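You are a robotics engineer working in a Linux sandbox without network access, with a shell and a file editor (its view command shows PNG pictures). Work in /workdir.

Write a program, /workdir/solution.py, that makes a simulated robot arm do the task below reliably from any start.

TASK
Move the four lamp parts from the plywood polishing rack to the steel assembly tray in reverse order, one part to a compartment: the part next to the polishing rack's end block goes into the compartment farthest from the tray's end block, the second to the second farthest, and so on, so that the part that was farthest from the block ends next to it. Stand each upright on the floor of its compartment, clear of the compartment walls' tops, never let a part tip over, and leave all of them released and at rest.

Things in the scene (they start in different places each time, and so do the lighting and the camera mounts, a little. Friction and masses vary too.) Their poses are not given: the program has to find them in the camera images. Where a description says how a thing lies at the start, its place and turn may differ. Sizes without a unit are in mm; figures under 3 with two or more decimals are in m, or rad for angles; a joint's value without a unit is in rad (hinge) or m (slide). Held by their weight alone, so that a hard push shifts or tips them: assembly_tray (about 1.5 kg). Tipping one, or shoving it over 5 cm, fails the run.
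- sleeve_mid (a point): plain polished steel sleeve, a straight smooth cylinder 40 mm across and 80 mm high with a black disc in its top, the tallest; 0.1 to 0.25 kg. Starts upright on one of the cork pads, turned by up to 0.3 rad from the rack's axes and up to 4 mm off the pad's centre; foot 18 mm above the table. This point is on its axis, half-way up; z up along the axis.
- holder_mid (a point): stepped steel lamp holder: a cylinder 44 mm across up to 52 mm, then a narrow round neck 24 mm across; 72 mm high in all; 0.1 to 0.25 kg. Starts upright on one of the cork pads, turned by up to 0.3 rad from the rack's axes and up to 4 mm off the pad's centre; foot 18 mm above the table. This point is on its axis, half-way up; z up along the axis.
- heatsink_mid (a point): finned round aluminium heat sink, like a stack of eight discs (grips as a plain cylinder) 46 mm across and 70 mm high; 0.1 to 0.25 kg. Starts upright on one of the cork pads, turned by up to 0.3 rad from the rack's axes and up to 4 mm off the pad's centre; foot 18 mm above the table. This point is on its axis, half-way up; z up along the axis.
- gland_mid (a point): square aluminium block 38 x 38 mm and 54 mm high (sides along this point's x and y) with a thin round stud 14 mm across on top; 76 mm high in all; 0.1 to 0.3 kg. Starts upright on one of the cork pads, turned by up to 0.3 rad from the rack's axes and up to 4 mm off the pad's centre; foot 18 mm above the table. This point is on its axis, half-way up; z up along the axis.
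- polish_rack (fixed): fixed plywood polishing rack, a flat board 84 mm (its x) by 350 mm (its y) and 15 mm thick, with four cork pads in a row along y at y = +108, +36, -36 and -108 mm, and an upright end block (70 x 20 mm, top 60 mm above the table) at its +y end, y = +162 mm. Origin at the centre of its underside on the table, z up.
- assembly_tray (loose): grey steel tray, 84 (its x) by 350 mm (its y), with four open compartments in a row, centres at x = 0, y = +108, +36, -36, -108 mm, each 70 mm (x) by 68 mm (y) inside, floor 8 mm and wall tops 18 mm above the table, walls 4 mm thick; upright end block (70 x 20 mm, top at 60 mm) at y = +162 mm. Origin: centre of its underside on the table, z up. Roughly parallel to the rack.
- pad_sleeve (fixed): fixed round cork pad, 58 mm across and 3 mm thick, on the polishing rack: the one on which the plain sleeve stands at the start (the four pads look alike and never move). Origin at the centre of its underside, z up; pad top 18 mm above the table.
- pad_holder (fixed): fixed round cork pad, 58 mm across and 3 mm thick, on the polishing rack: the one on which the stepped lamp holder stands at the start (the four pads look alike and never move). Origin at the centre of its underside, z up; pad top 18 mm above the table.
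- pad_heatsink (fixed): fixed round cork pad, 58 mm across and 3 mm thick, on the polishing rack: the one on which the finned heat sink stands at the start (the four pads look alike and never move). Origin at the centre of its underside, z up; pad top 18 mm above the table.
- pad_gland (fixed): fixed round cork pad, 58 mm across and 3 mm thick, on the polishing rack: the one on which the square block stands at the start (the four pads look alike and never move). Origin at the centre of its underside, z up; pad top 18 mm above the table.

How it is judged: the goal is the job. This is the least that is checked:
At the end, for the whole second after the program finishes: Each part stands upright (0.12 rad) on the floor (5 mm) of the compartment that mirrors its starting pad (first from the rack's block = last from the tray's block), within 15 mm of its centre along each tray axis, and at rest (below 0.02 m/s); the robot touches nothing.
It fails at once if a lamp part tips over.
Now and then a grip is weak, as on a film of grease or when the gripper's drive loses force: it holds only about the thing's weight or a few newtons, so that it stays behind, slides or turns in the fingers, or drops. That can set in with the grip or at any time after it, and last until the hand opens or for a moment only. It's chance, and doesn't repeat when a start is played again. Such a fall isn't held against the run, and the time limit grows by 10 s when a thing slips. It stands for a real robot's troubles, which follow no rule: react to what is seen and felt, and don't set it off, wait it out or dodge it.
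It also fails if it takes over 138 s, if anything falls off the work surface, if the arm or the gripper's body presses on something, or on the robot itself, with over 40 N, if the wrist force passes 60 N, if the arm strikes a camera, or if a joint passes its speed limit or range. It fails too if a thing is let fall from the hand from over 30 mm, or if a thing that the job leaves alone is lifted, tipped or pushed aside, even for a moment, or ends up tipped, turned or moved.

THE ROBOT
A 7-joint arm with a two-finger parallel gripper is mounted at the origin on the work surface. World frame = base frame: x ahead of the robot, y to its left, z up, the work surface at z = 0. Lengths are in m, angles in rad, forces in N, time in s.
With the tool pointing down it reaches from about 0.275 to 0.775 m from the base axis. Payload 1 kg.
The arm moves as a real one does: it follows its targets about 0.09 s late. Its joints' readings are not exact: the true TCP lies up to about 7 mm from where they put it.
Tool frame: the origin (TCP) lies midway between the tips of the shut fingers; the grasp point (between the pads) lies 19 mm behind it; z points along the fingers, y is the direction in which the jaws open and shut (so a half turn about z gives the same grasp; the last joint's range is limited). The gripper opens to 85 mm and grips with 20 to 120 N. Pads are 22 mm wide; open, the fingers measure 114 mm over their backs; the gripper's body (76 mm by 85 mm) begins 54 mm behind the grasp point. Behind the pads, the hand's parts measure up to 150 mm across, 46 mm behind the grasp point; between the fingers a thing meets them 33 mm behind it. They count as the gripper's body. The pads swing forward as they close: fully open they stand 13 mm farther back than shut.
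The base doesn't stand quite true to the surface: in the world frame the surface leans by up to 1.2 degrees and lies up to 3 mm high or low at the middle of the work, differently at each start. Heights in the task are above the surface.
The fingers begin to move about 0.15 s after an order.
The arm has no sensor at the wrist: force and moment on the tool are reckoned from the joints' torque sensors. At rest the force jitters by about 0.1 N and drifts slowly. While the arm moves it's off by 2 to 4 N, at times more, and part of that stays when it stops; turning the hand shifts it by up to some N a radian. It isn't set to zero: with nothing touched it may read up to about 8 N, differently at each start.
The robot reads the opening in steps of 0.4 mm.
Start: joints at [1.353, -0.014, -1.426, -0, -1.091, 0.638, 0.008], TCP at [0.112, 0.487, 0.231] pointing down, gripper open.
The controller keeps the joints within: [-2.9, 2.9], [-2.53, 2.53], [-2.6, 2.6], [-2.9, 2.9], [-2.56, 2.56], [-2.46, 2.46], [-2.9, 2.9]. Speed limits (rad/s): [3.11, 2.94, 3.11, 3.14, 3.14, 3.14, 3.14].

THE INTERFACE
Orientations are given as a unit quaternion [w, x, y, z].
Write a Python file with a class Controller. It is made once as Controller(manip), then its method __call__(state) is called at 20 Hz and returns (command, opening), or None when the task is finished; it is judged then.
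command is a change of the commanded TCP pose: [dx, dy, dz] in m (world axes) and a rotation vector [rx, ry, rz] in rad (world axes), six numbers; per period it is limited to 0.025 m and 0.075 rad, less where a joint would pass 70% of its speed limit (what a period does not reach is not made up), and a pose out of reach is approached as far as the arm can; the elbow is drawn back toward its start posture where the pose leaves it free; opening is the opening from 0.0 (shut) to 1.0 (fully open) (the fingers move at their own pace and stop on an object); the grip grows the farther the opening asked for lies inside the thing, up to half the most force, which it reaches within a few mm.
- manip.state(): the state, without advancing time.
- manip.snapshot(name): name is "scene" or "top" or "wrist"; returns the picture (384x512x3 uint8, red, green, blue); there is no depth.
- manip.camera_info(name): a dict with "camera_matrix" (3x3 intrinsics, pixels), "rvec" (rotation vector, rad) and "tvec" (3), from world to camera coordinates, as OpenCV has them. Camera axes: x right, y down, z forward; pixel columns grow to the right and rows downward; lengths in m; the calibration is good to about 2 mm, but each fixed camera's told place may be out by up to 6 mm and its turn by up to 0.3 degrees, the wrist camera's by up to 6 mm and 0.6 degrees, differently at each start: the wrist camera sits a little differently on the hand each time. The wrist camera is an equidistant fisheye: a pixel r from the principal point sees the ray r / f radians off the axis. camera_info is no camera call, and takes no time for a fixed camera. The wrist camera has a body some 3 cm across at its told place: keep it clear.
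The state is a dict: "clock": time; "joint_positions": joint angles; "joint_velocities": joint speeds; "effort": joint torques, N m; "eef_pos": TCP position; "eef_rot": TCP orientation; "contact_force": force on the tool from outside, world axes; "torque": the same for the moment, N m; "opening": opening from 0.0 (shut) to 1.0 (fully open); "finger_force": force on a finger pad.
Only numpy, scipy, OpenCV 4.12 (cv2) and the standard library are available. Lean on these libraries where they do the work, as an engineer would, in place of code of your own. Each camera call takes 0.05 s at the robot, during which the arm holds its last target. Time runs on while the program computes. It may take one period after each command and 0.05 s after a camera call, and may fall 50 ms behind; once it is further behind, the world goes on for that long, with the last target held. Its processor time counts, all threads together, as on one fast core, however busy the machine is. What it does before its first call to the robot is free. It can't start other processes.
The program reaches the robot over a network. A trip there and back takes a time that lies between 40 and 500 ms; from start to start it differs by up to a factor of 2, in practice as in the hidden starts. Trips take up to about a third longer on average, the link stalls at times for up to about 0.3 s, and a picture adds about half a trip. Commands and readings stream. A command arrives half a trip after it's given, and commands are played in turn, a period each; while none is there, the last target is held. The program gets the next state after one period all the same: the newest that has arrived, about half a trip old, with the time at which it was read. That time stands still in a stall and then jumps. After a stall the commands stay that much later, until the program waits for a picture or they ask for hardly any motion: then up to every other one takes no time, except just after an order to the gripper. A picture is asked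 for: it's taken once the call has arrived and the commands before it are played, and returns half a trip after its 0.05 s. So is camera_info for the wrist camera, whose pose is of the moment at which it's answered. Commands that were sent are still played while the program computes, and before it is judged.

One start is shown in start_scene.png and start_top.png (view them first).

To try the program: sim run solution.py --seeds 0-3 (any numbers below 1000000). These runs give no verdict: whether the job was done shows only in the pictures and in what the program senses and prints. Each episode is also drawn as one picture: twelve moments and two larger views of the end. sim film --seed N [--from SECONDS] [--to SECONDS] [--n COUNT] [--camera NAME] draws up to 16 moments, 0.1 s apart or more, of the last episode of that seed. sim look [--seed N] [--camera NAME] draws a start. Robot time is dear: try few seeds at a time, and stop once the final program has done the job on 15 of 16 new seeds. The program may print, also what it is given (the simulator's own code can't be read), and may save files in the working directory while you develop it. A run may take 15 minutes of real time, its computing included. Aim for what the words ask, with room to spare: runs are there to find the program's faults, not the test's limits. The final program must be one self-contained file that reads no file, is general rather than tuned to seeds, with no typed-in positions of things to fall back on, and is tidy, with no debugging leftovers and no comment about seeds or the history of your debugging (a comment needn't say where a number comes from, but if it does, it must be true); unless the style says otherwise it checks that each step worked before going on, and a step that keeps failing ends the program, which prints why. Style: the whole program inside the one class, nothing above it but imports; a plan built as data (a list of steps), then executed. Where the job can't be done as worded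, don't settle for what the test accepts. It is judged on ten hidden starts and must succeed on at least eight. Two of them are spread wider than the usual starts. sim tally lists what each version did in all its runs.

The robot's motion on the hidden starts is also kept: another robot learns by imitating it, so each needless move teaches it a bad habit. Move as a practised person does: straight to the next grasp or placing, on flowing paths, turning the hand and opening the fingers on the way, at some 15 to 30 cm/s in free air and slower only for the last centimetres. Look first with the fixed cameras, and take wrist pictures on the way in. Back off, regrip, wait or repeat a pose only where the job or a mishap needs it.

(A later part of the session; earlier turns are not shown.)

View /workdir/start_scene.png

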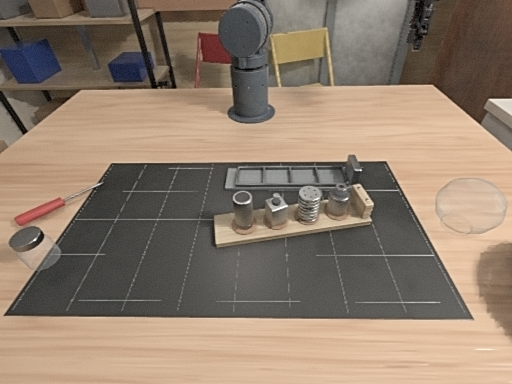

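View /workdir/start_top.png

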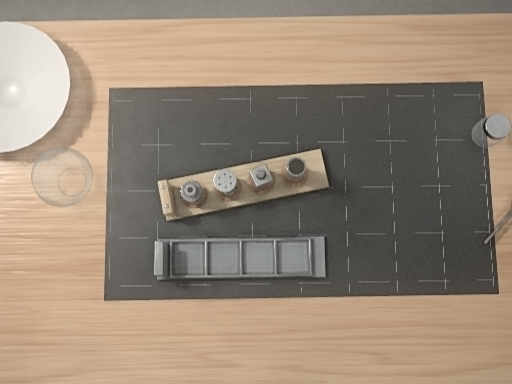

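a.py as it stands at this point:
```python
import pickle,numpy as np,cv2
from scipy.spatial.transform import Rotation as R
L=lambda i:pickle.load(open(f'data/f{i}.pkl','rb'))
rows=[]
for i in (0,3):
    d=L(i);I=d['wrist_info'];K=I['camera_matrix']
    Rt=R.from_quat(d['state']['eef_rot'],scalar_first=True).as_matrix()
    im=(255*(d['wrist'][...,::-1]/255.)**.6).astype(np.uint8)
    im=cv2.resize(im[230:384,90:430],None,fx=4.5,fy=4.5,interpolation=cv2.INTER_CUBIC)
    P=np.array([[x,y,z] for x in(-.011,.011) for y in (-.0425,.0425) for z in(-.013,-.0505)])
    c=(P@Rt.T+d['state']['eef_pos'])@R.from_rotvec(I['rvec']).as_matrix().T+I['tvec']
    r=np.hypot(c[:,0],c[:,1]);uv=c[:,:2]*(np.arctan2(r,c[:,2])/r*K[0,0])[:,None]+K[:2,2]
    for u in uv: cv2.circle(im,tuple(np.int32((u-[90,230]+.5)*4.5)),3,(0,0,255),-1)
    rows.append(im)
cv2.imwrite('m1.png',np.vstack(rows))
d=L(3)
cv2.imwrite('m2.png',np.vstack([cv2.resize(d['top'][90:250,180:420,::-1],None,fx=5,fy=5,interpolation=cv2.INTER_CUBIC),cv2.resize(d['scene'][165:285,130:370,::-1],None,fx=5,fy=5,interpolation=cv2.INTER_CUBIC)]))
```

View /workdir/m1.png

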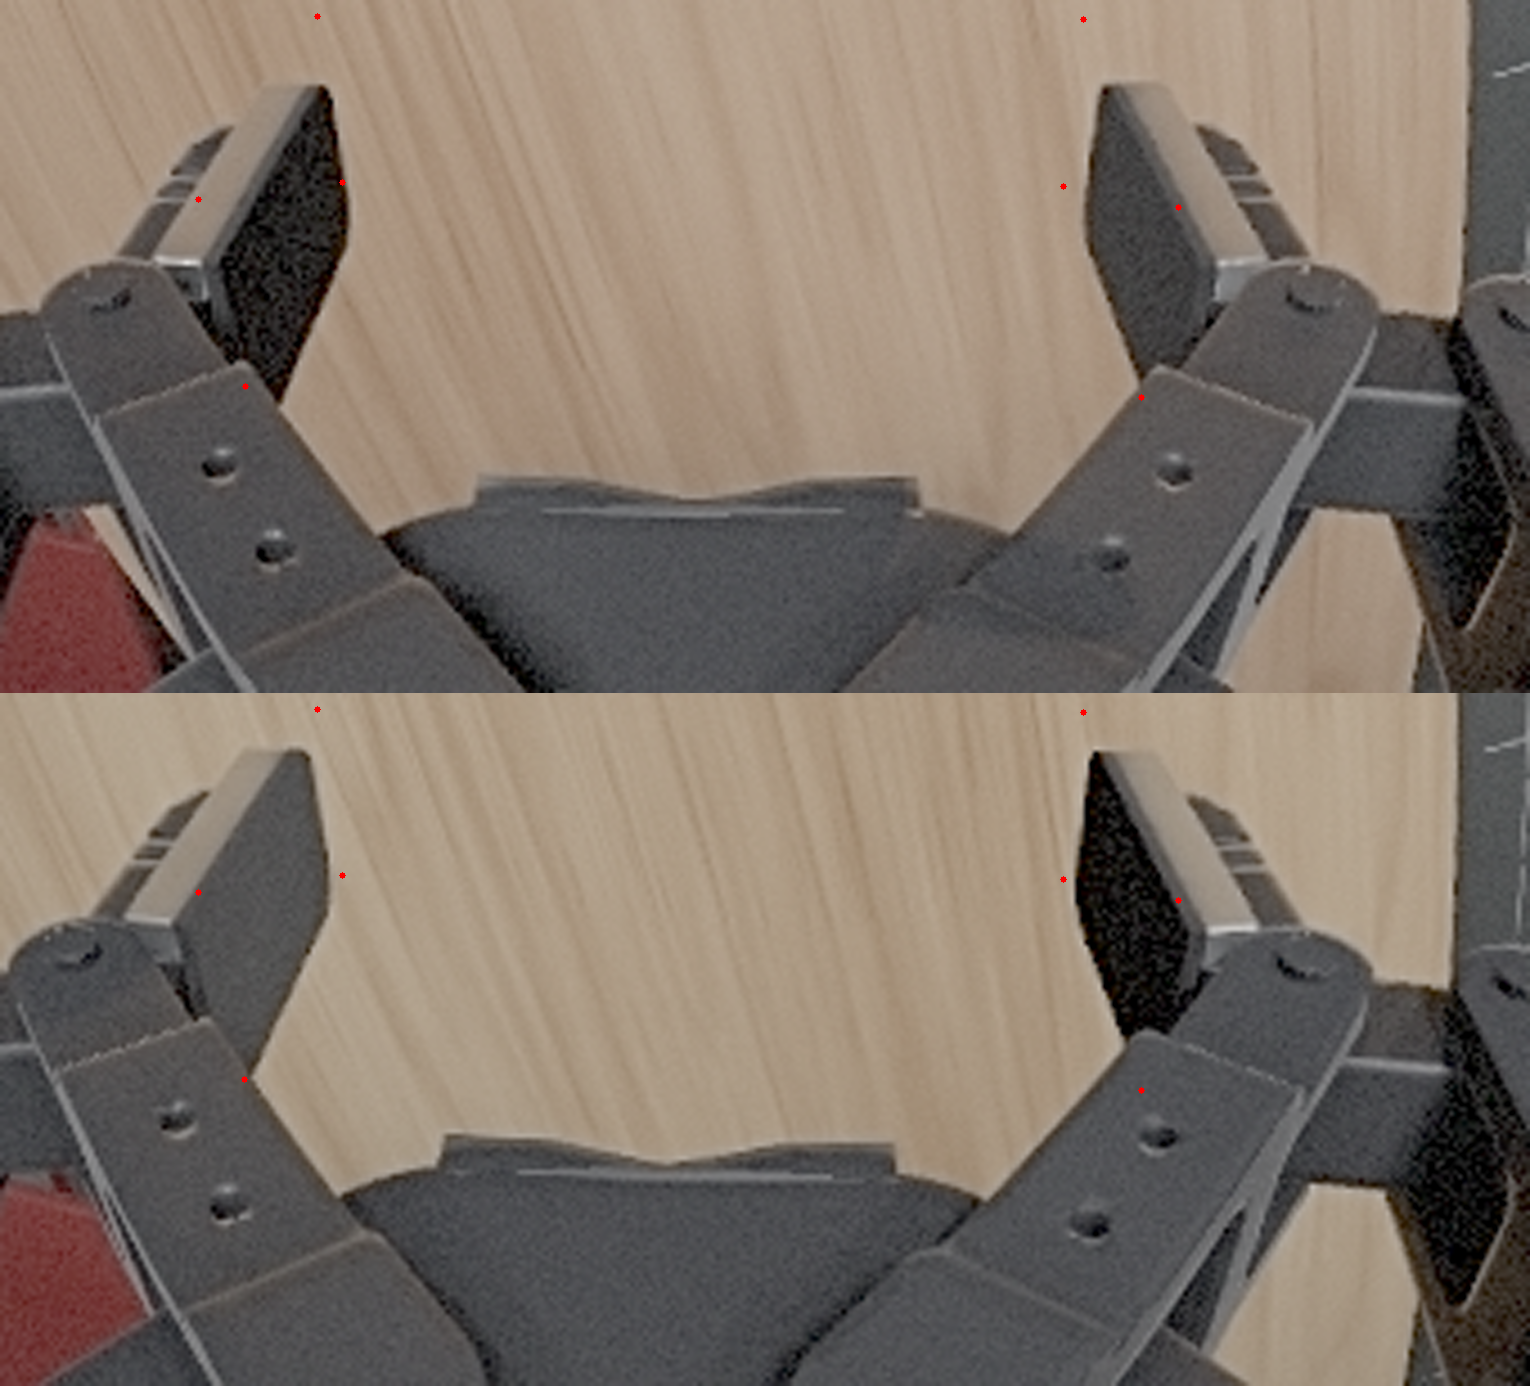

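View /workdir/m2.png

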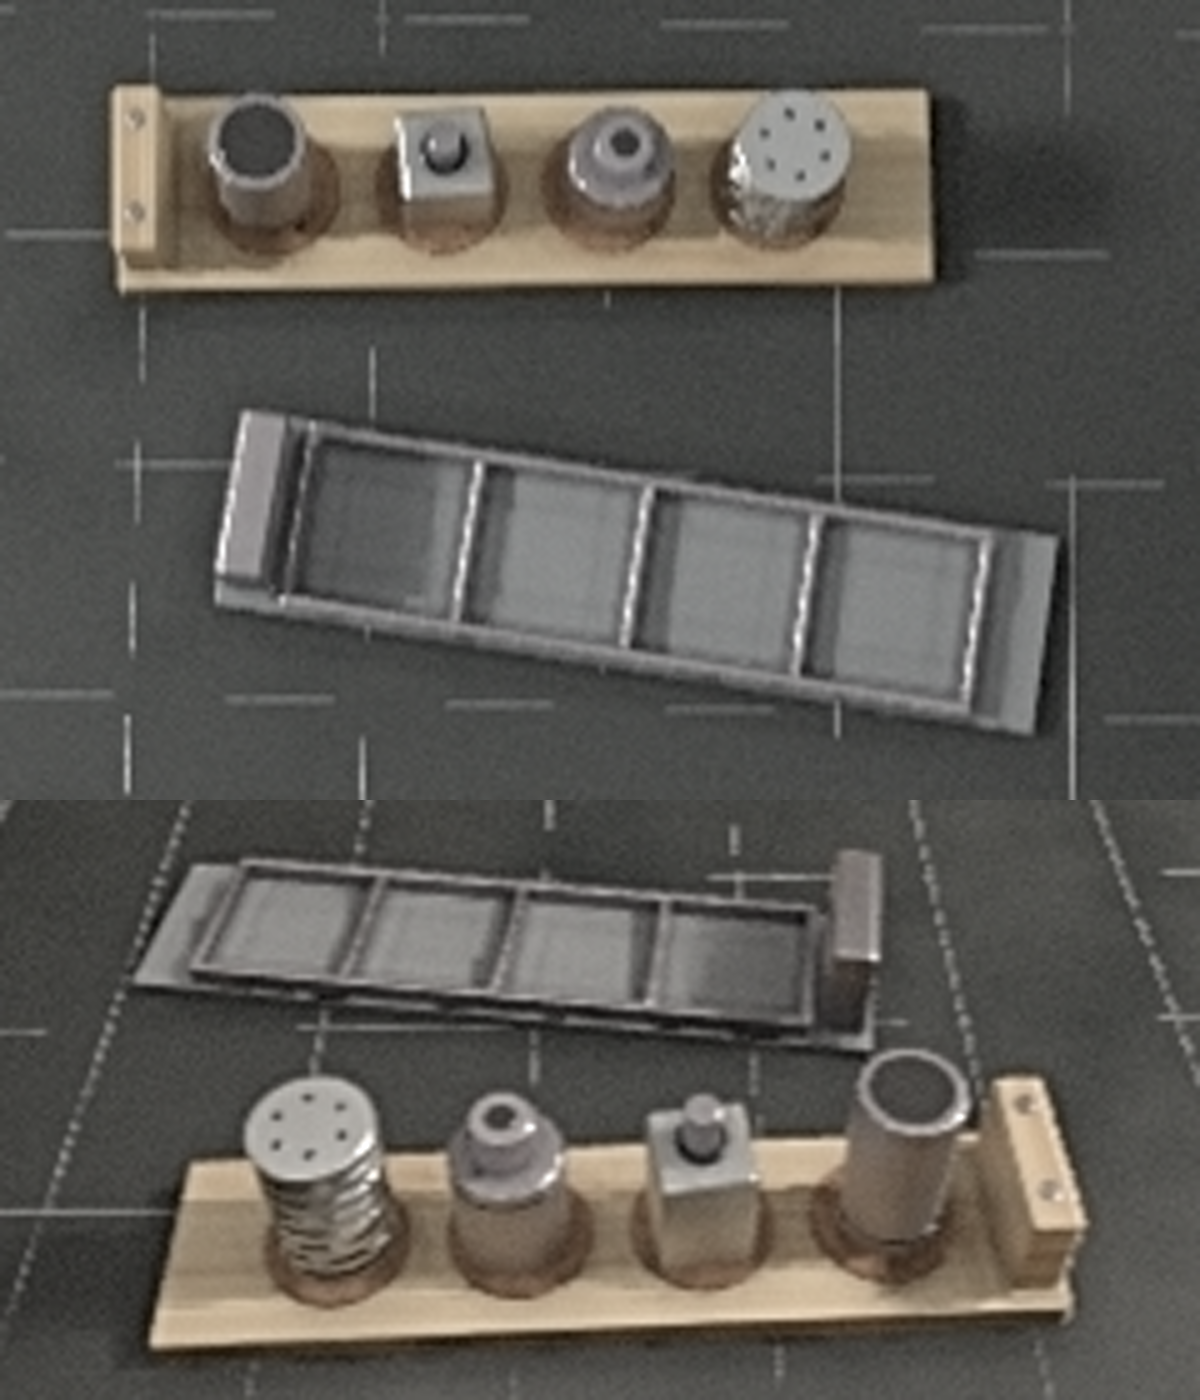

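```bash
cd /workdir; cat > det.py <<'E'
import numpy as np,cv2
def find_boards(img,info):
    K=info['camera_matrix'];Rc=cv2.Rodrigues(np.array(info['rvec'],float))[0];t=np.array(info['tvec'])
    rgb=cv2.GaussianBlur(img.astype(np.float32),(0,0),.8)
    grey=np.log(rgb.mean(2)+20); warm=(rgb[...,0]-rgb[...,2])/(rgb[...,0]+rgb[...,2]+20)
    src=cv2.merge([grey,warm])
    px=.0035;nx,ny=190,330
    best=[(-1,None)]*2
    for yaw in np.arange(-.8,.81,.03):
        c,s=np.cos(yaw),np.sin(yaw)
        A=np.array([[c*px,-s*px],[s*px,c*px],[0,0]]);o=np.array([.5,0,.012])-A@[nx/2,ny/2]
        H=K@np.c_[Rc@A,Rc@o+t]
        g,w=cv2.split(cv2.warpPerspective(src,H,(nx,ny),flags=cv2.INTER_LINEAR|cv2.WARP_INVERSE_MAP,borderMode=cv2.BORDER_REPLICATE))
        gx=np.clip(cv2.Sobel(g,-1,1,0,ksize=1),-.3,.3);gy=np.clip(cv2.Sobel(g,-1,0,1,ksize=1),-.3,.3)
        side=np.abs(cv2.blur(gx,(1,49)));end=np.abs(cv2.blur(gy,(19,1)))
        w=cv2.blur(w,(21,95))
        at=lambda m,i,j:m[52+j:ny-52+j,14+i:nx-14+i]
        sc=(at(side,-12,-25)+at(side,-12,25))*(at(side,12,-25)+at(side,12,25))*np.sqrt(at(end,0,-50)*at(end,0,50))
        k=np.clip((at(w,0,0)-.04)/.04,0,1)
        for n,m in enumerate((sc*k,sc*(1-k))):
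            _,v,_,(i,j)=cv2.minMaxLoc(m)
            if v>best[n][0]: best[n]=(v,np.r_[(A@[i+14,j+52]+o)[:2],yaw],at(w,0,0)[j,i])
    return best
if __name__=='__main__':
    import pickle,time
    np.set_printoptions(precision=3,suppress=True)
    T=[]
    for i in range(12):
        d=pickle.load(open(f'data/f{i}.pkl','rb'));t0=time.process_time();b=find_boards(d['top'],d['top_info']);print(i,b,time.process_time()-t0)
        im=d['top'][...,::-1].copy();I=d['top_info']
        for (v,p,w),col in zip(b,((0,0,255),(0,255,0))):
            c,s=np.cos(p[2]),np.sin(p[2]);P=np.array([[p[0]+c*x-s*y,p[1]+s*x+c*y,.012] for x,y in((.042,.175),(.042,-.175),(-.042,-.175),(-.042,.175))])
            cv2.polylines(im,[np.int32(cv2.projectPoints(P,I['rvec'],I['tvec'],I['camera_matrix'],None)[0]+.5)],True,col)
        T.append(im[60:330])
    cv2.imwrite('m1.png',np.vstack([np.hstack(T[i:i+3]) for i in (0,3,6,9)]))
E
python3 det.py
```

View /workdir/m1.png

```text
0 [(0.1080000102519989, array([ 0.512, -0.117, -0.2  ]), np.float32(0.105213575)), (0.09318090230226517, array([0.719, 0.085, 0.07 ]), np.float32(-0.009136439))] 0.12441476399999996
1 [(0.1080000102519989, array([0.564, 0.037, 0.19 ]), np.float32(0.10652796)), (0.06983061879873276, array([ 0.381,  0.213, -0.05 ]), np.float32(-0.013550977))] 0.056422425000000054
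2 [(0.1080000102519989, array([ 0.491, -0.133, -0.17 ]), np.float32(0.10427799)), (0.08785781264305115, array([ 0.652,  0.08 , -0.2  ]), np.float32(-0.0115206335))] 0.052393731
3 [(0.10102923214435577, array([0.684, 0.035, 0.04 ]), np.float32(0.11149764)), (0.10784684866666794, array([ 0.519, -0.017, -0.14 ]), np.float32(-0.0024187819))] 0.052826131
4 [(0.09056472033262253, array([ 0.582,  0.103, -0.17 ]), np.float32(0.115254894)), (0.10266276448965073, array([ 0.671, -0.088, -0.14 ]), np.float32(-0.009679969))] 0.05269357100000005
5 [(0.10495283454656601, array([ 0.568,  0.014, -0.11 ]), np.float32(0.11531786)), (0.09786470979452133, array([ 0.426,  0.04 , -0.2  ]), np.float32(-0.017313216))] 0.054534572
6 [(0.1080000102519989, array([ 0.463, -0.033, -0.05 ]), np.float32(0.10323597)), (0.09810445457696915, array([ 0.653,  0.026, -0.08 ]), np.float32(-0.0073693837))] 0.05403407199999999
7 [(0.06642080098390579, array([ 0.631,  0.102, -0.11 ]), np.float32(0.11427079)), (0.10739177465438843, array([ 0.438, -0.012,  0.13 ]), np.float32(-0.011791663))] 0.05322327199999999
8 [(0.08077692985534668, array([0.475, 0.177, 0.1  ]), np.float32(0.09695659)), (0.0990227684378624, array([ 0.708, -0.123, -0.05 ]), np.float32(-0.0072352886))] 0.05387770199999997
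9 [(0.10360503941774368, array([0.686, 0.11 , 0.1  ]), np.float32(0.118925355)), (0.10426545143127441, array([0.438, 0.011, 0.16 ]), np.float32(-0.0016305048))] 0.05255877099999995
10 [(0.1080000102519989, array([ 0.551,  0.035, -0.14 ]), np.float32(0.09777522)), (0.10151872038841248, array([ 0.713, -0.064,  0.13 ]), np.float32(-0.012472886))] 0.05338912200000001
11 [(0.1054074764251709, array([ 0.534, -0.006, -0.17 ]), np.float32(0.12807326)), (0.09947515279054642, array([ 0.69 ,  0.016, -0.14 ]), np.float32(-0.00839718))] 0.055441633999999906
```

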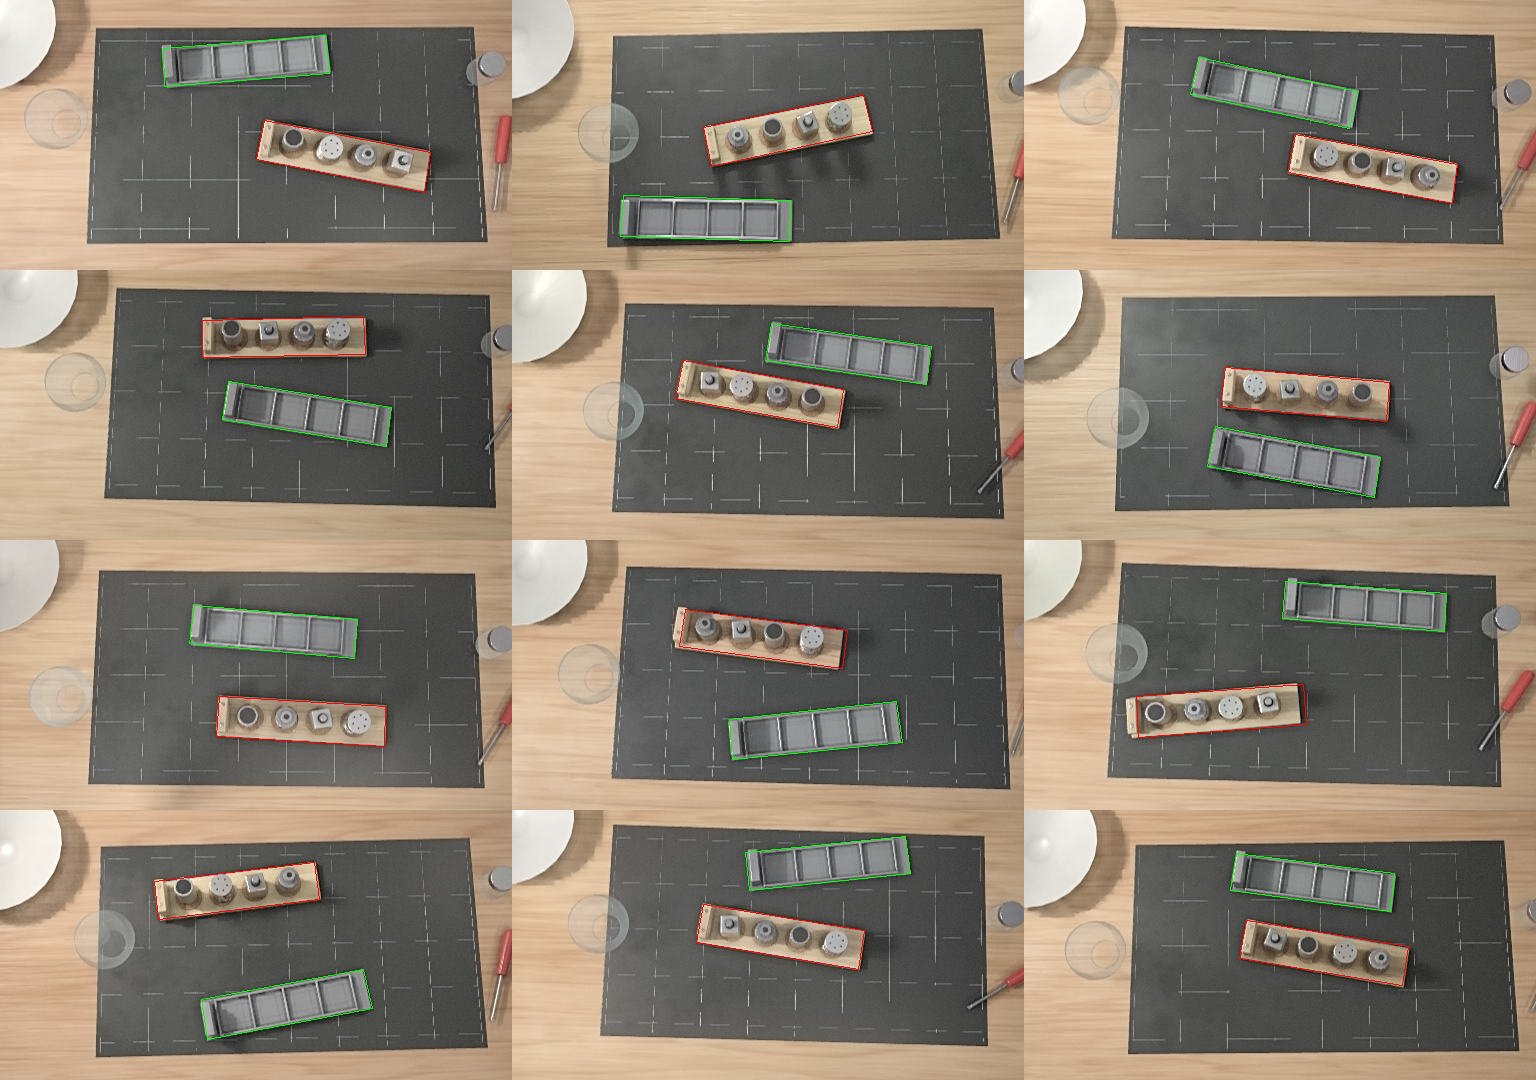

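```bash
cd /workdir; sed '/^if __name__/,$d' det.py > probe1.py; cat >> probe1.py <<'E'
import pickle
from scipy.spatial.transform import Rotation as R
class Controller:
    def __init__(s,m):
        s.m=m;s.g=s.run();s.log=[];s.pics=[];s.op=1.
    def __call__(s,st):
        s.st=st
        try: c=next(s.g)
        except StopIteration:
            pickle.dump(dict(d=s.d,log=s.log,pics=s.pics),open(f'/workdir/data/p{s.k}.pkl','wb'));return None
        s.log.append((st,s.p.copy(),s.r.as_quat(),s.op))
        return c,s.op
    def go(s,p,yaw,v=.25):
        r=R.from_euler('z',yaw)*R.from_matrix([[0,1,0],[1,0,0],[0,0,-1]])
        dp=np.array(p)-s.p;dr=(r*s.r.inv()).as_rotvec()
        n=int(max(np.linalg.norm(dp)/v*1.5,np.linalg.norm(dr)/.8*1.5,.5)*20)
        u=np.linspace(0,1,n+1);u=np.diff(u*u*(3-2*u))
        for a in u:
            s.p=s.p+dp*a;s.r=R.from_rotvec(dr*a)*s.r
            yield np.r_[dp*a,dr*a]
    def wait(s,n):
        for _ in range(n): yield np.zeros(6)
    def pic(s):
        im=s.m.snapshot('wrist');st=s.m.state();I=s.m.camera_info('wrist')
        s.pics.append(dict(im=im,st=st,info=I,p=s.p.copy(),r=s.r.as_quat(),st2=s.m.state()))
        print(round(st['clock'],2),np.round((st['eef_pos']-s.p)*1e3,2),np.round((R.from_quat(st['eef_rot'],scalar_first=True)*s.r.inv()).as_rotvec(),4),np.round(st['joint_positions'],2),np.round(st['contact_force'],1))
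    def run(s):
        m=s.m;d=s.d={'state':s.st}
        s.p=s.st['eef_pos'].copy();s.r=R.from_quat(s.st['eef_rot'],scalar_first=True)
        for n in ('top','scene','wrist'):
            d[n]=m.snapshot(n); d[n+'_info']=m.camera_info(n)
        s.k=int(d['top_info']['tvec'][2]*1e9)%100000
        (_,rk,_),(_,tr,_)=find_boards(d['top'],d['top_info'])
        at=lambda b,y,z:[b[0]-np.sin(b[2])*y,b[1]+np.cos(b[2])*y,z]
        for p,yaw in ((at(rk,.108,.17),rk[2]),(at(rk,.108,.115),rk[2]),(at(rk,-.108,.115),rk[2]),(at(rk,0,.14),rk[2]-1.3),(at(rk,0,.14),rk[2]+1.3),(at(tr,-.108,.14),tr[2]),(at(tr,-.108,.07),tr[2]),(at(tr,.108,.08),tr[2])):
            yield from s.go(p,yaw); yield from s.wait(3); s.pic()
        s.op=.5
        yield from s.wait(16); s.pic()
E
sim run probe1.py --seeds 0; sim run probe1.py --seeds 3;  ls data/p*
```

```text
seed 0: ran (22.09 s, 0.06 s of it while the program computed)
  peaks (forces smoothed over 0.04 s; joint_speed as a share of its limit): {'wrist_N': 1.39, 'joint_speed': 0.29}
  printed:
    4.67 [0.01 0.36 0.55] [ 0.0012 -0.0001  0.0002] [-0.01  0.1  -1.44  0.   -1.01  0.59 -1.38] [ 0.3  3.6 -5.1]
    5.51 [-1.48  0.4  -1.77] [0.0013 0.0046 0.0001] [-0.01  0.14 -1.52  0.   -0.98  0.51 -1.38] [ 0.5  2.1 -3.2]
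    7.11 [-0.21 -0.08  0.76] [ 0.0014 -0.0012 -0.0012] [-0.42  0.15 -1.5   0.   -0.97  0.52 -1.79] [-0.2  5.1 -4.2]
    9.85 [1.38 0.64 1.01] [ 0.0011 -0.0034  0.0001] [-0.22  0.09 -1.51  0.   -1.01  0.53 -0.29] [ 8.1 -6.9 -4.3]
    15.04 [-0.36  0.48  1.11] [0.0007 0.0005 0.0001] [-0.22  0.09 -1.51  0.   -1.01  0.53 -2.89] [-8.3 -2.7 -4.6]
    17.29 [-0.03 -0.01  0.04] [-0.      0.0014  0.0005] [-0.03  0.72 -0.79 -0.   -0.73  0.91 -1.67] [-1.5  1.4 -3.7]
    18.12 [-1.92  0.37 -2.96] [0.0009 0.006  0.0002] [-0.03  0.76 -0.88  0.   -0.69  0.81 -1.67] [-0.3  3.1 -2.7]
    19.73 [-0.12  0.96  0.58] [0.0017 0.0001 0.0005] [ 0.27  0.79 -0.82  0.   -0.68  0.85 -1.37] [-0.1  2.6 -3.7]
    20.72 [0.11 0.76 0.71] [ 0.0018 -0.0001  0.0002] [ 0.27  0.79 -0.82  0.   -0.68  0.85 -1.37] [ 0.1  3.  -3.9]
seed 0 drawn, picture: /workdir/pics/film_15_0.png
1 run
seed 3: ran (22.75 s, 0.07 s of it while the program computed)
  peaks (forces smoothed over 0.04 s; joint_speed as a share of its limit): {'wrist_N': 1.29, 'joint_speed': 0.27}
  printed:
    4.72 [-0.03  0.21  0.51] [0.001  0.0002 0.0001] [ 0.21  0.6  -0.88  0.   -0.79  0.87 -1.4 ] [-2.4  0.6  1.7]
    5.54 [-1.36  0.19 -2.17] [ 0.0007  0.0048 -0.    ] [ 0.21  0.62 -0.96  0.   -0.77  0.79 -1.4 ] [1.1 0.8 0.3]
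    7.11 [-0.19 -0.09  0.49] [ 0.0017  0.0001 -0.0007] [-0.1   0.61 -0.97  0.   -0.77  0.78 -1.71] [-0.8  1.4  1.2]
    9.82 [ 0.34  0.73 -0.2 ] [ 0.0017 -0.001  -0.    ] [ 0.06  0.58 -0.97  0.   -0.79  0.8  -0.25] [ 1.2 -1.4 -0.5]
    14.98 [0.02 0.51 2.28] [ 0.0005 -0.0002  0.0003] [ 0.06  0.58 -0.97  0.   -0.79  0.81 -2.85] [-2.8  1.2 -1.7]
    18.05 [0.09 0.03 0.65] [ 0.0005 -0.0001  0.0001] [-0.23  0.07 -1.53  0.   -1.01  0.53 -1.66] [2.8 2.3 0.5]
    18.86 [-2.38  0.61 -2.45] [0.002  0.0062 0.    ] [-0.23  0.14 -1.62  0.   -0.96  0.44 -1.66] [1.3 1.9 0.1]
    20.43 [0.5  0.54 1.29] [ 0.0015 -0.0022  0.0004] [ 0.17  0.19 -1.54  0.   -0.94  0.48 -1.26] [-1.  -0.7  0.8]
    21.39 [-0.04  0.68  0.52] [ 0.0016 -0.      0.0003] [ 0.17  0.19 -1.54  0.   -0.94  0.48 -1.26] [-0.3 -0.9  0.9]
seed 3 drawn, picture: /workdir/pics/film_16_3.png
1 run
data/p15802.pkl
data/p89280.pkl
```

```bash
cd /workdir; mv data/p15802.pkl data/p3.pkl; mv data/p89280.pkl data/p0.pkl; cat > a.py <<'E'
import pickle,numpy as np,cv2
np.set_printoptions(precision=2,suppress=True,linewidth=160)
for i,f in ((0,'m1'),(3,'m2')):
    D=pickle.load(open(f'data/p{i}.pkl','rb'))
    t=[p['im'][...,::-1] for p in D['pics']]
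    cv2.imwrite(f+'.png',np.vstack([np.hstack(t[i:i+3]) for i in (0,3,6)]))
    print([(round(p['st']['clock'],3),round(p['st2']['clock'],3)) for p in D['pics']])
for st,p,r,op in D['log'][60:135]+D['log'][-22:]:
    print(round(st['clock'],3),p*1e3,st['eef_pos']*1e3,st['contact_force'],op,round(st['opening'],3))
E
python3 a.py
```

View /workdir/m1.png

View /workdir/m2.png

```text
[(4.675, 4.725), (5.508, 5.567), (7.108, 7.158), (9.85, 9.908), (15.042, 15.1), (17.292, 17.342), (18.125, 18.183), (19.725, 19.775), (20.717, 20.767)]
[(4.717, 4.767), (5.542, 5.575), (7.108, 7.15), (9.817, 9.867), (14.983, 15.025), (18.05, 18.092), (18.858, 18.908), (20.425, 20.467), (21.392, 21.433)]
3.45 [599.01 192.26 178.64] [568.4  207.62 183.26] [-0.69 -0.28  0.08] 1.0 0.999
3.5 [606.58 187.67 177.83] [576.9  202.49 182.39] [ 0.62 -0.63  0.22] 1.0 0.999
3.55 [613.86 183.27 177.06] [585.15 197.51 181.54] [-0.7   0.56  0.79] 1.0 0.999
3.6 [620.83 179.05 176.31] [593.14 192.68 180.71] [-0.32  1.13  0.06] 1.0 0.999
3.65 [627.49 175.02 175.6 ] [600.87 188.03 179.92] [-1.49  0.   -0.02] 1.0 0.999
3.7 [633.81 171.2  174.92] [608.31 183.54 179.15] [-2.2  -0.16 -1.21] 1.0 0.999
3.75 [639.79 167.58 174.29] [615.45 179.24 178.42] [-1.01  2.17 -0.25] 1.0 0.999
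3.8 [645.4  164.19 173.69] [622.28 175.12 177.71] [-0.86  1.47 -0.32] 1.0 0.999
3.85 [650.65 161.01 173.13] [628.79 171.2  177.04] [-1.84  1.83 -0.36] 1.0 0.999
3.9 [655.5  158.08 172.61] [634.96 167.49 176.39] [-0.93  1.4  -0.25] 1.0 0.999
3.95 [659.96 155.38 172.13] [640.78 163.98 175.79] [-0.31  2.53 -0.27] 1.0 0.999
4.0 [664.01 152.93 171.7 ] [646.23 160.7  175.22] [ 0.59  2.31 -0.13] 1.0 0.999
4.05 [667.63 150.74 171.31] [651.31 157.65 174.7 ] [-0.77  1.89 -0.31] 1.0 0.999
4.1 [670.81 148.82 170.97] [656.06 154.9  174.24] [-1.43  1.5   1.45] 1.0 0.999
4.15 [673.53 147.17 170.68] [660.64 152.54 173.79] [-1.1   0.86  0.55] 1.0 0.999
4.2 [675.79 145.8  170.44] [664.94 150.53 173.28] [-0.53  1.61  1.08] 1.0 0.999
4.25 [677.58 144.72 170.25] [668.73 148.76 172.7 ] [-0.47  1.5   1.18] 1.0 0.999
4.3 [678.87 143.94 170.11] [671.92 147.21 172.09] [-0.69  1.37  1.06] 1.0 0.999
4.35 [679.65 143.47 170.03] [674.54 145.89 171.51] [-1.67  0.84  0.74] 1.0 0.999
4.4 [679.91 143.31 170.  ] [676.61 144.79 171.03] [-2.    0.37  1.29] 1.0 0.999
4.45 [679.91 143.31 170.  ] [678.17 143.96 170.69] [-2.09  0.59  1.54] 1.0 0.999
4.5 [679.91 143.31 170.  ] [679.23 143.42 170.49] [-2.24  0.35  1.81] 1.0 0.999
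4.55 [679.91 143.31 170.  ] [679.77 143.15 170.42] [-2.21  0.3   1.75] 1.0 0.999
4.6 [679.91 143.31 168.46] [679.88 143.22 170.44] [-2.23  0.25  1.86] 1.0 0.999
4.817 [679.91 143.31 164.28] [679.92 143.52 170.53] [-2.44  0.7   1.74] 1.0 0.999
4.867 [679.91 143.31 158.12] [679.95 143.53 170.54] [-2.47  0.72  1.74] 1.0 0.999
4.917 [679.91 143.31 150.64] [680.14 143.57 170.59] [-2.62  0.48  1.49] 1.0 0.999
4.967 [679.91 143.31 142.5 ] [680.81 143.71 170.25] [-3.1   0.54  2.18] 1.0 0.999
5.017 [679.91 143.31 134.36] [682.42 144.06 167.31] [-1.5   0.22  2.76] 1.0 0.999
5.067 [679.91 143.31 126.88] [683.04 144.2  160.91] [1.2  0.03 3.27] 1.0 0.999
5.117 [679.91 143.31 120.72] [682.25 144.02 151.75] [1.47 0.23 2.32] 1.0 0.999
5.167 [679.91 143.31 116.54] [680.87 143.73 141.37] [ 1.22  1.11 -0.21] 1.0 0.999
5.217 [679.91 143.31 115.  ] [679.53 143.48 131.31] [ 0.89  1.19 -0.79] 1.0 0.999
5.258 [679.91 143.31 115.  ] [678.63 143.44 124.06] [ 0.72  1.75 -0.89] 1.0 0.999
5.317 [679.91 143.31 115.  ] [677.89 143.36 116.64] [1.27 1.48 0.08] 1.0 0.999
5.367 [679.91 143.31 115.  ] [677.71 143.31 113.35] [ 0.86  1.26 -0.41] 1.0 0.999
5.417 [679.95 142.3  115.  ] [678.06 143.39 112.78] [0.98 0.82 0.23] 1.0 0.999
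5.633 [680.07 139.39 115.  ] [678.6  143.51 112.84] [1.28 0.79 0.36] 1.0 0.999
5.683 [680.26 134.73 115.  ] [678.64 143.51 112.84] [1.21 0.86 0.45] 1.0 0.999
5.733 [680.51 128.5  115.  ] [678.82 143.19 112.84] [1.26 1.38 0.73] 1.0 0.999
5.783 [680.81 120.86 115.  ] [679.41 141.69 112.83] [1.53 1.86 0.24] 1.0 0.999
5.833 [681.17 111.98 115.  ] [680.64 138.46 113.2 ] [ 1.69  2.09 -0.44] 1.0 0.999
5.883 [681.57 102.02 115.  ] [682.36 133.32 114.29] [ 1.34  2.47 -1.78] 1.0 0.999
5.933 [682.    91.15 115.  ] [683.42 126.22 115.28] [ 1.16  2.43 -0.97] 1.0 0.999
5.983 [682.47  79.53 115.  ] [683.49 117.44 115.78] [1.75 2.53 0.04] 1.0 0.999
6.033 [682.95  67.34 115.  ] [683.3  107.42 115.92] [ 0.65  3.74 -0.52] 1.0 0.999
6.083 [683.46  54.73 115.  ] [683.19  96.49 115.87] [ 1.36  3.95 -0.3 ] 1.0 0.999
6.133 [683.97  41.87 115.  ] [683.35  84.89 115.83] [ 0.35  4.05 -0.11] 1.0 0.999
6.183 [684.49  28.92 115.  ] [683.75  72.79 115.86] [1.53 3.33 1.02] 1.0 0.999
6.233 [685.01  16.06 115.  ] [684.25  60.25 115.92] [0.3  1.69 2.11] 1.0 0.999
6.283 [685.51   3.45 115.  ] [684.76  47.4  115.99] [1.86 1.04 1.64] 1.0 0.999
6.333 [686.    -8.74 115.  ] [685.27  34.38 116.04] [1.5  1.78 1.01] 1.0 0.999
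6.383 [686.46 -20.36 115.  ] [685.75  21.36 116.06] [2.03 2.38 0.34] 1.0 0.999
6.433 [686.9  -31.23 115.  ] [686.03   8.5  116.06] [0.71 0.9  1.57] 1.0 0.999
6.483 [687.3  -41.19 115.  ] [686.06  -4.02 116.05] [0.91 1.71 1.23] 1.0 0.999
6.533 [687.65 -50.07 115.  ] [685.9  -16.04 116.06] [0.33 2.52 2.2 ] 1.0 0.999
6.583 [687.96 -57.71 115.  ] [685.95 -27.37 116.48] [0.35 2.67 1.91] 1.0 0.999
6.633 [688.21 -63.94 115.  ] [686.22 -37.87 117.08] [1.5  3.23 2.04] 1.0 0.999
6.683 [688.39 -68.6  115.  ] [686.14 -47.24 117.53] [-0.18  1.71  2.38] 1.0 0.999
6.733 [688.51 -71.51 115.  ] [686.77 -55.34 117.72] [0.34 2.11 2.14] 1.0 0.999
6.783 [688.55 -72.52 115.  ] [687.62 -62.04 117.57] [0.46 1.26 1.7 ] 1.0 0.999
6.833 [688.55 -72.52 115.  ] [688.16 -67.19 117.14] [-0.79  1.08  1.22] 1.0 0.999
6.883 [688.55 -72.52 115.  ] [688.4  -70.66 116.57] [-0.28  1.31  0.91] 1.0 0.999
6.933 [688.55 -72.52 115.  ] [688.48 -72.37 116.04] [-0.58  1.52  0.92] 1.0 0.999
6.983 [688.55 -72.38 115.03] [688.45 -72.6  115.66] [-0.54  1.98  1.  ] 1.0 0.999
7.2 [688.53 -71.97 115.13] [688.36 -72.61 115.51] [-0.68  1.47  1.25] 1.0 0.999
7.25 [688.5  -71.31 115.28] [688.36 -72.61 115.51] [-0.56  1.39  1.19] 1.0 0.999
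7.3 [688.47 -70.39 115.49] [688.35 -72.61 115.51] [-0.67  1.45  1.18] 1.0 0.999
7.35 [688.42 -69.25 115.76] [688.34 -72.6  115.51] [-0.74  1.2   1.15] 1.0 0.999
7.4 [688.37 -67.88 116.07] [688.37 -72.33 115.51] [-0.79  1.03  1.18] 1.0 0.999
7.45 [688.3  -66.3  116.44] [688.45 -71.58 115.51] [-1.4   0.61  0.8 ] 1.0 0.999
7.5 [688.23 -64.52 116.85] [688.57 -70.41 115.51] [-0.51 -0.35  0.39] 1.0 0.999
7.55 [688.15 -62.56 117.31] [688.72 -68.96 115.51] [-0.2  -0.59  0.13] 1.0 0.999
7.6 [688.07 -60.42 117.8 ] [688.87 -67.36 115.51] [ 0.33 -1.36  0.73] 1.0 0.999
7.65 [687.97 -58.11 118.34] [689.04 -65.63 115.51] [ 0.93 -1.19  0.74] 1.0 0.999
20.008 [533.36  86.26  79.82] [532.5   64.48  82.88] [1.17 1.64 1.96] 1.0 0.999
20.058 [533.77  89.15  79.95] [533.65  72.78  83.25] [-0.04  1.5   0.69] 1.0 0.999
20.108 [533.91  90.15  80.  ] [534.39  79.68  83.39] [ 0.64  0.05 -0.08] 1.0 0.999
20.158 [533.91  90.15  80.  ] [534.86  85.01  83.22] [ 0.76 -0.12  0.56] 1.0 0.999
20.208 [533.91  90.15  80.  ] [535.11  88.64  82.78] [-0.2  -0.65  1.45] 1.0 0.999
20.258 [533.91  90.15  80.  ] [535.09  90.45  82.23] [-0.34 -1.23  0.92] 1.0 0.999
20.308 [533.91  90.15  80.  ] [534.81  90.77  81.66] [-0.86 -1.14  0.92] 0.5 0.999
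20.517 [533.91  90.15  80.  ] [534.3   90.67  81.25] [-0.82 -0.64  0.75] 0.5 0.999
20.567 [533.91  90.15  80.  ] [534.21  90.66  81.15] [-0.6  -0.7   0.83] 0.5 0.999
20.617 [533.91  90.15  80.  ] [534.15  90.64  81.03] [-0.51 -0.71  0.8 ] 0.5 0.999
20.667 [533.91  90.15  80.  ] [534.09  90.63  80.92] [-0.62 -0.73  0.86] 0.5 0.995
20.717 [533.91  90.15  80.  ] [534.04  90.63  80.82] [-0.75 -0.61  1.06] 0.5 0.924
20.767 [533.91  90.15  80.  ] [534.    90.62  80.74] [-0.83 -0.61  0.91] 0.5 0.844
20.817 [533.91  90.15  80.  ] [533.98  90.62  80.68] [-0.7  -0.58  1.08] 0.5 0.761
20.867 [533.91  90.15  80.  ] [533.96  90.61  80.64] [-0.59 -0.56  0.99] 0.5 0.677
20.917 [533.91  90.15  80.  ] [533.95  90.61  80.61] [-0.61 -0.53  0.91] 0.5 0.589
20.967 [533.91  90.15  80.  ] [533.94  90.61  80.59] [-0.58 -0.52  0.85] 0.5 0.51
21.017 [533.91  90.15  80.  ] [533.94  90.61  80.58] [-0.63 -0.46  0.87] 0.5 0.502
21.067 [533.91  90.15  80.  ] [533.92  90.6   80.56] [-0.53 -0.58  0.9 ] 0.5 0.502
21.117 [533.91  90.15  80.  ] [533.93  90.61  80.56] [-0.58 -0.58  0.98] 0.5 0.502
21.167 [533.91  90.15  80.  ] [533.92  90.61  80.55] [-0.6  -0.59  1.  ] 0.5 0.502
21.217 [533.91  90.15  80.  ] [533.92  90.61  80.55] [-0.56 -0.58  1.02] 0.5 0.502
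```

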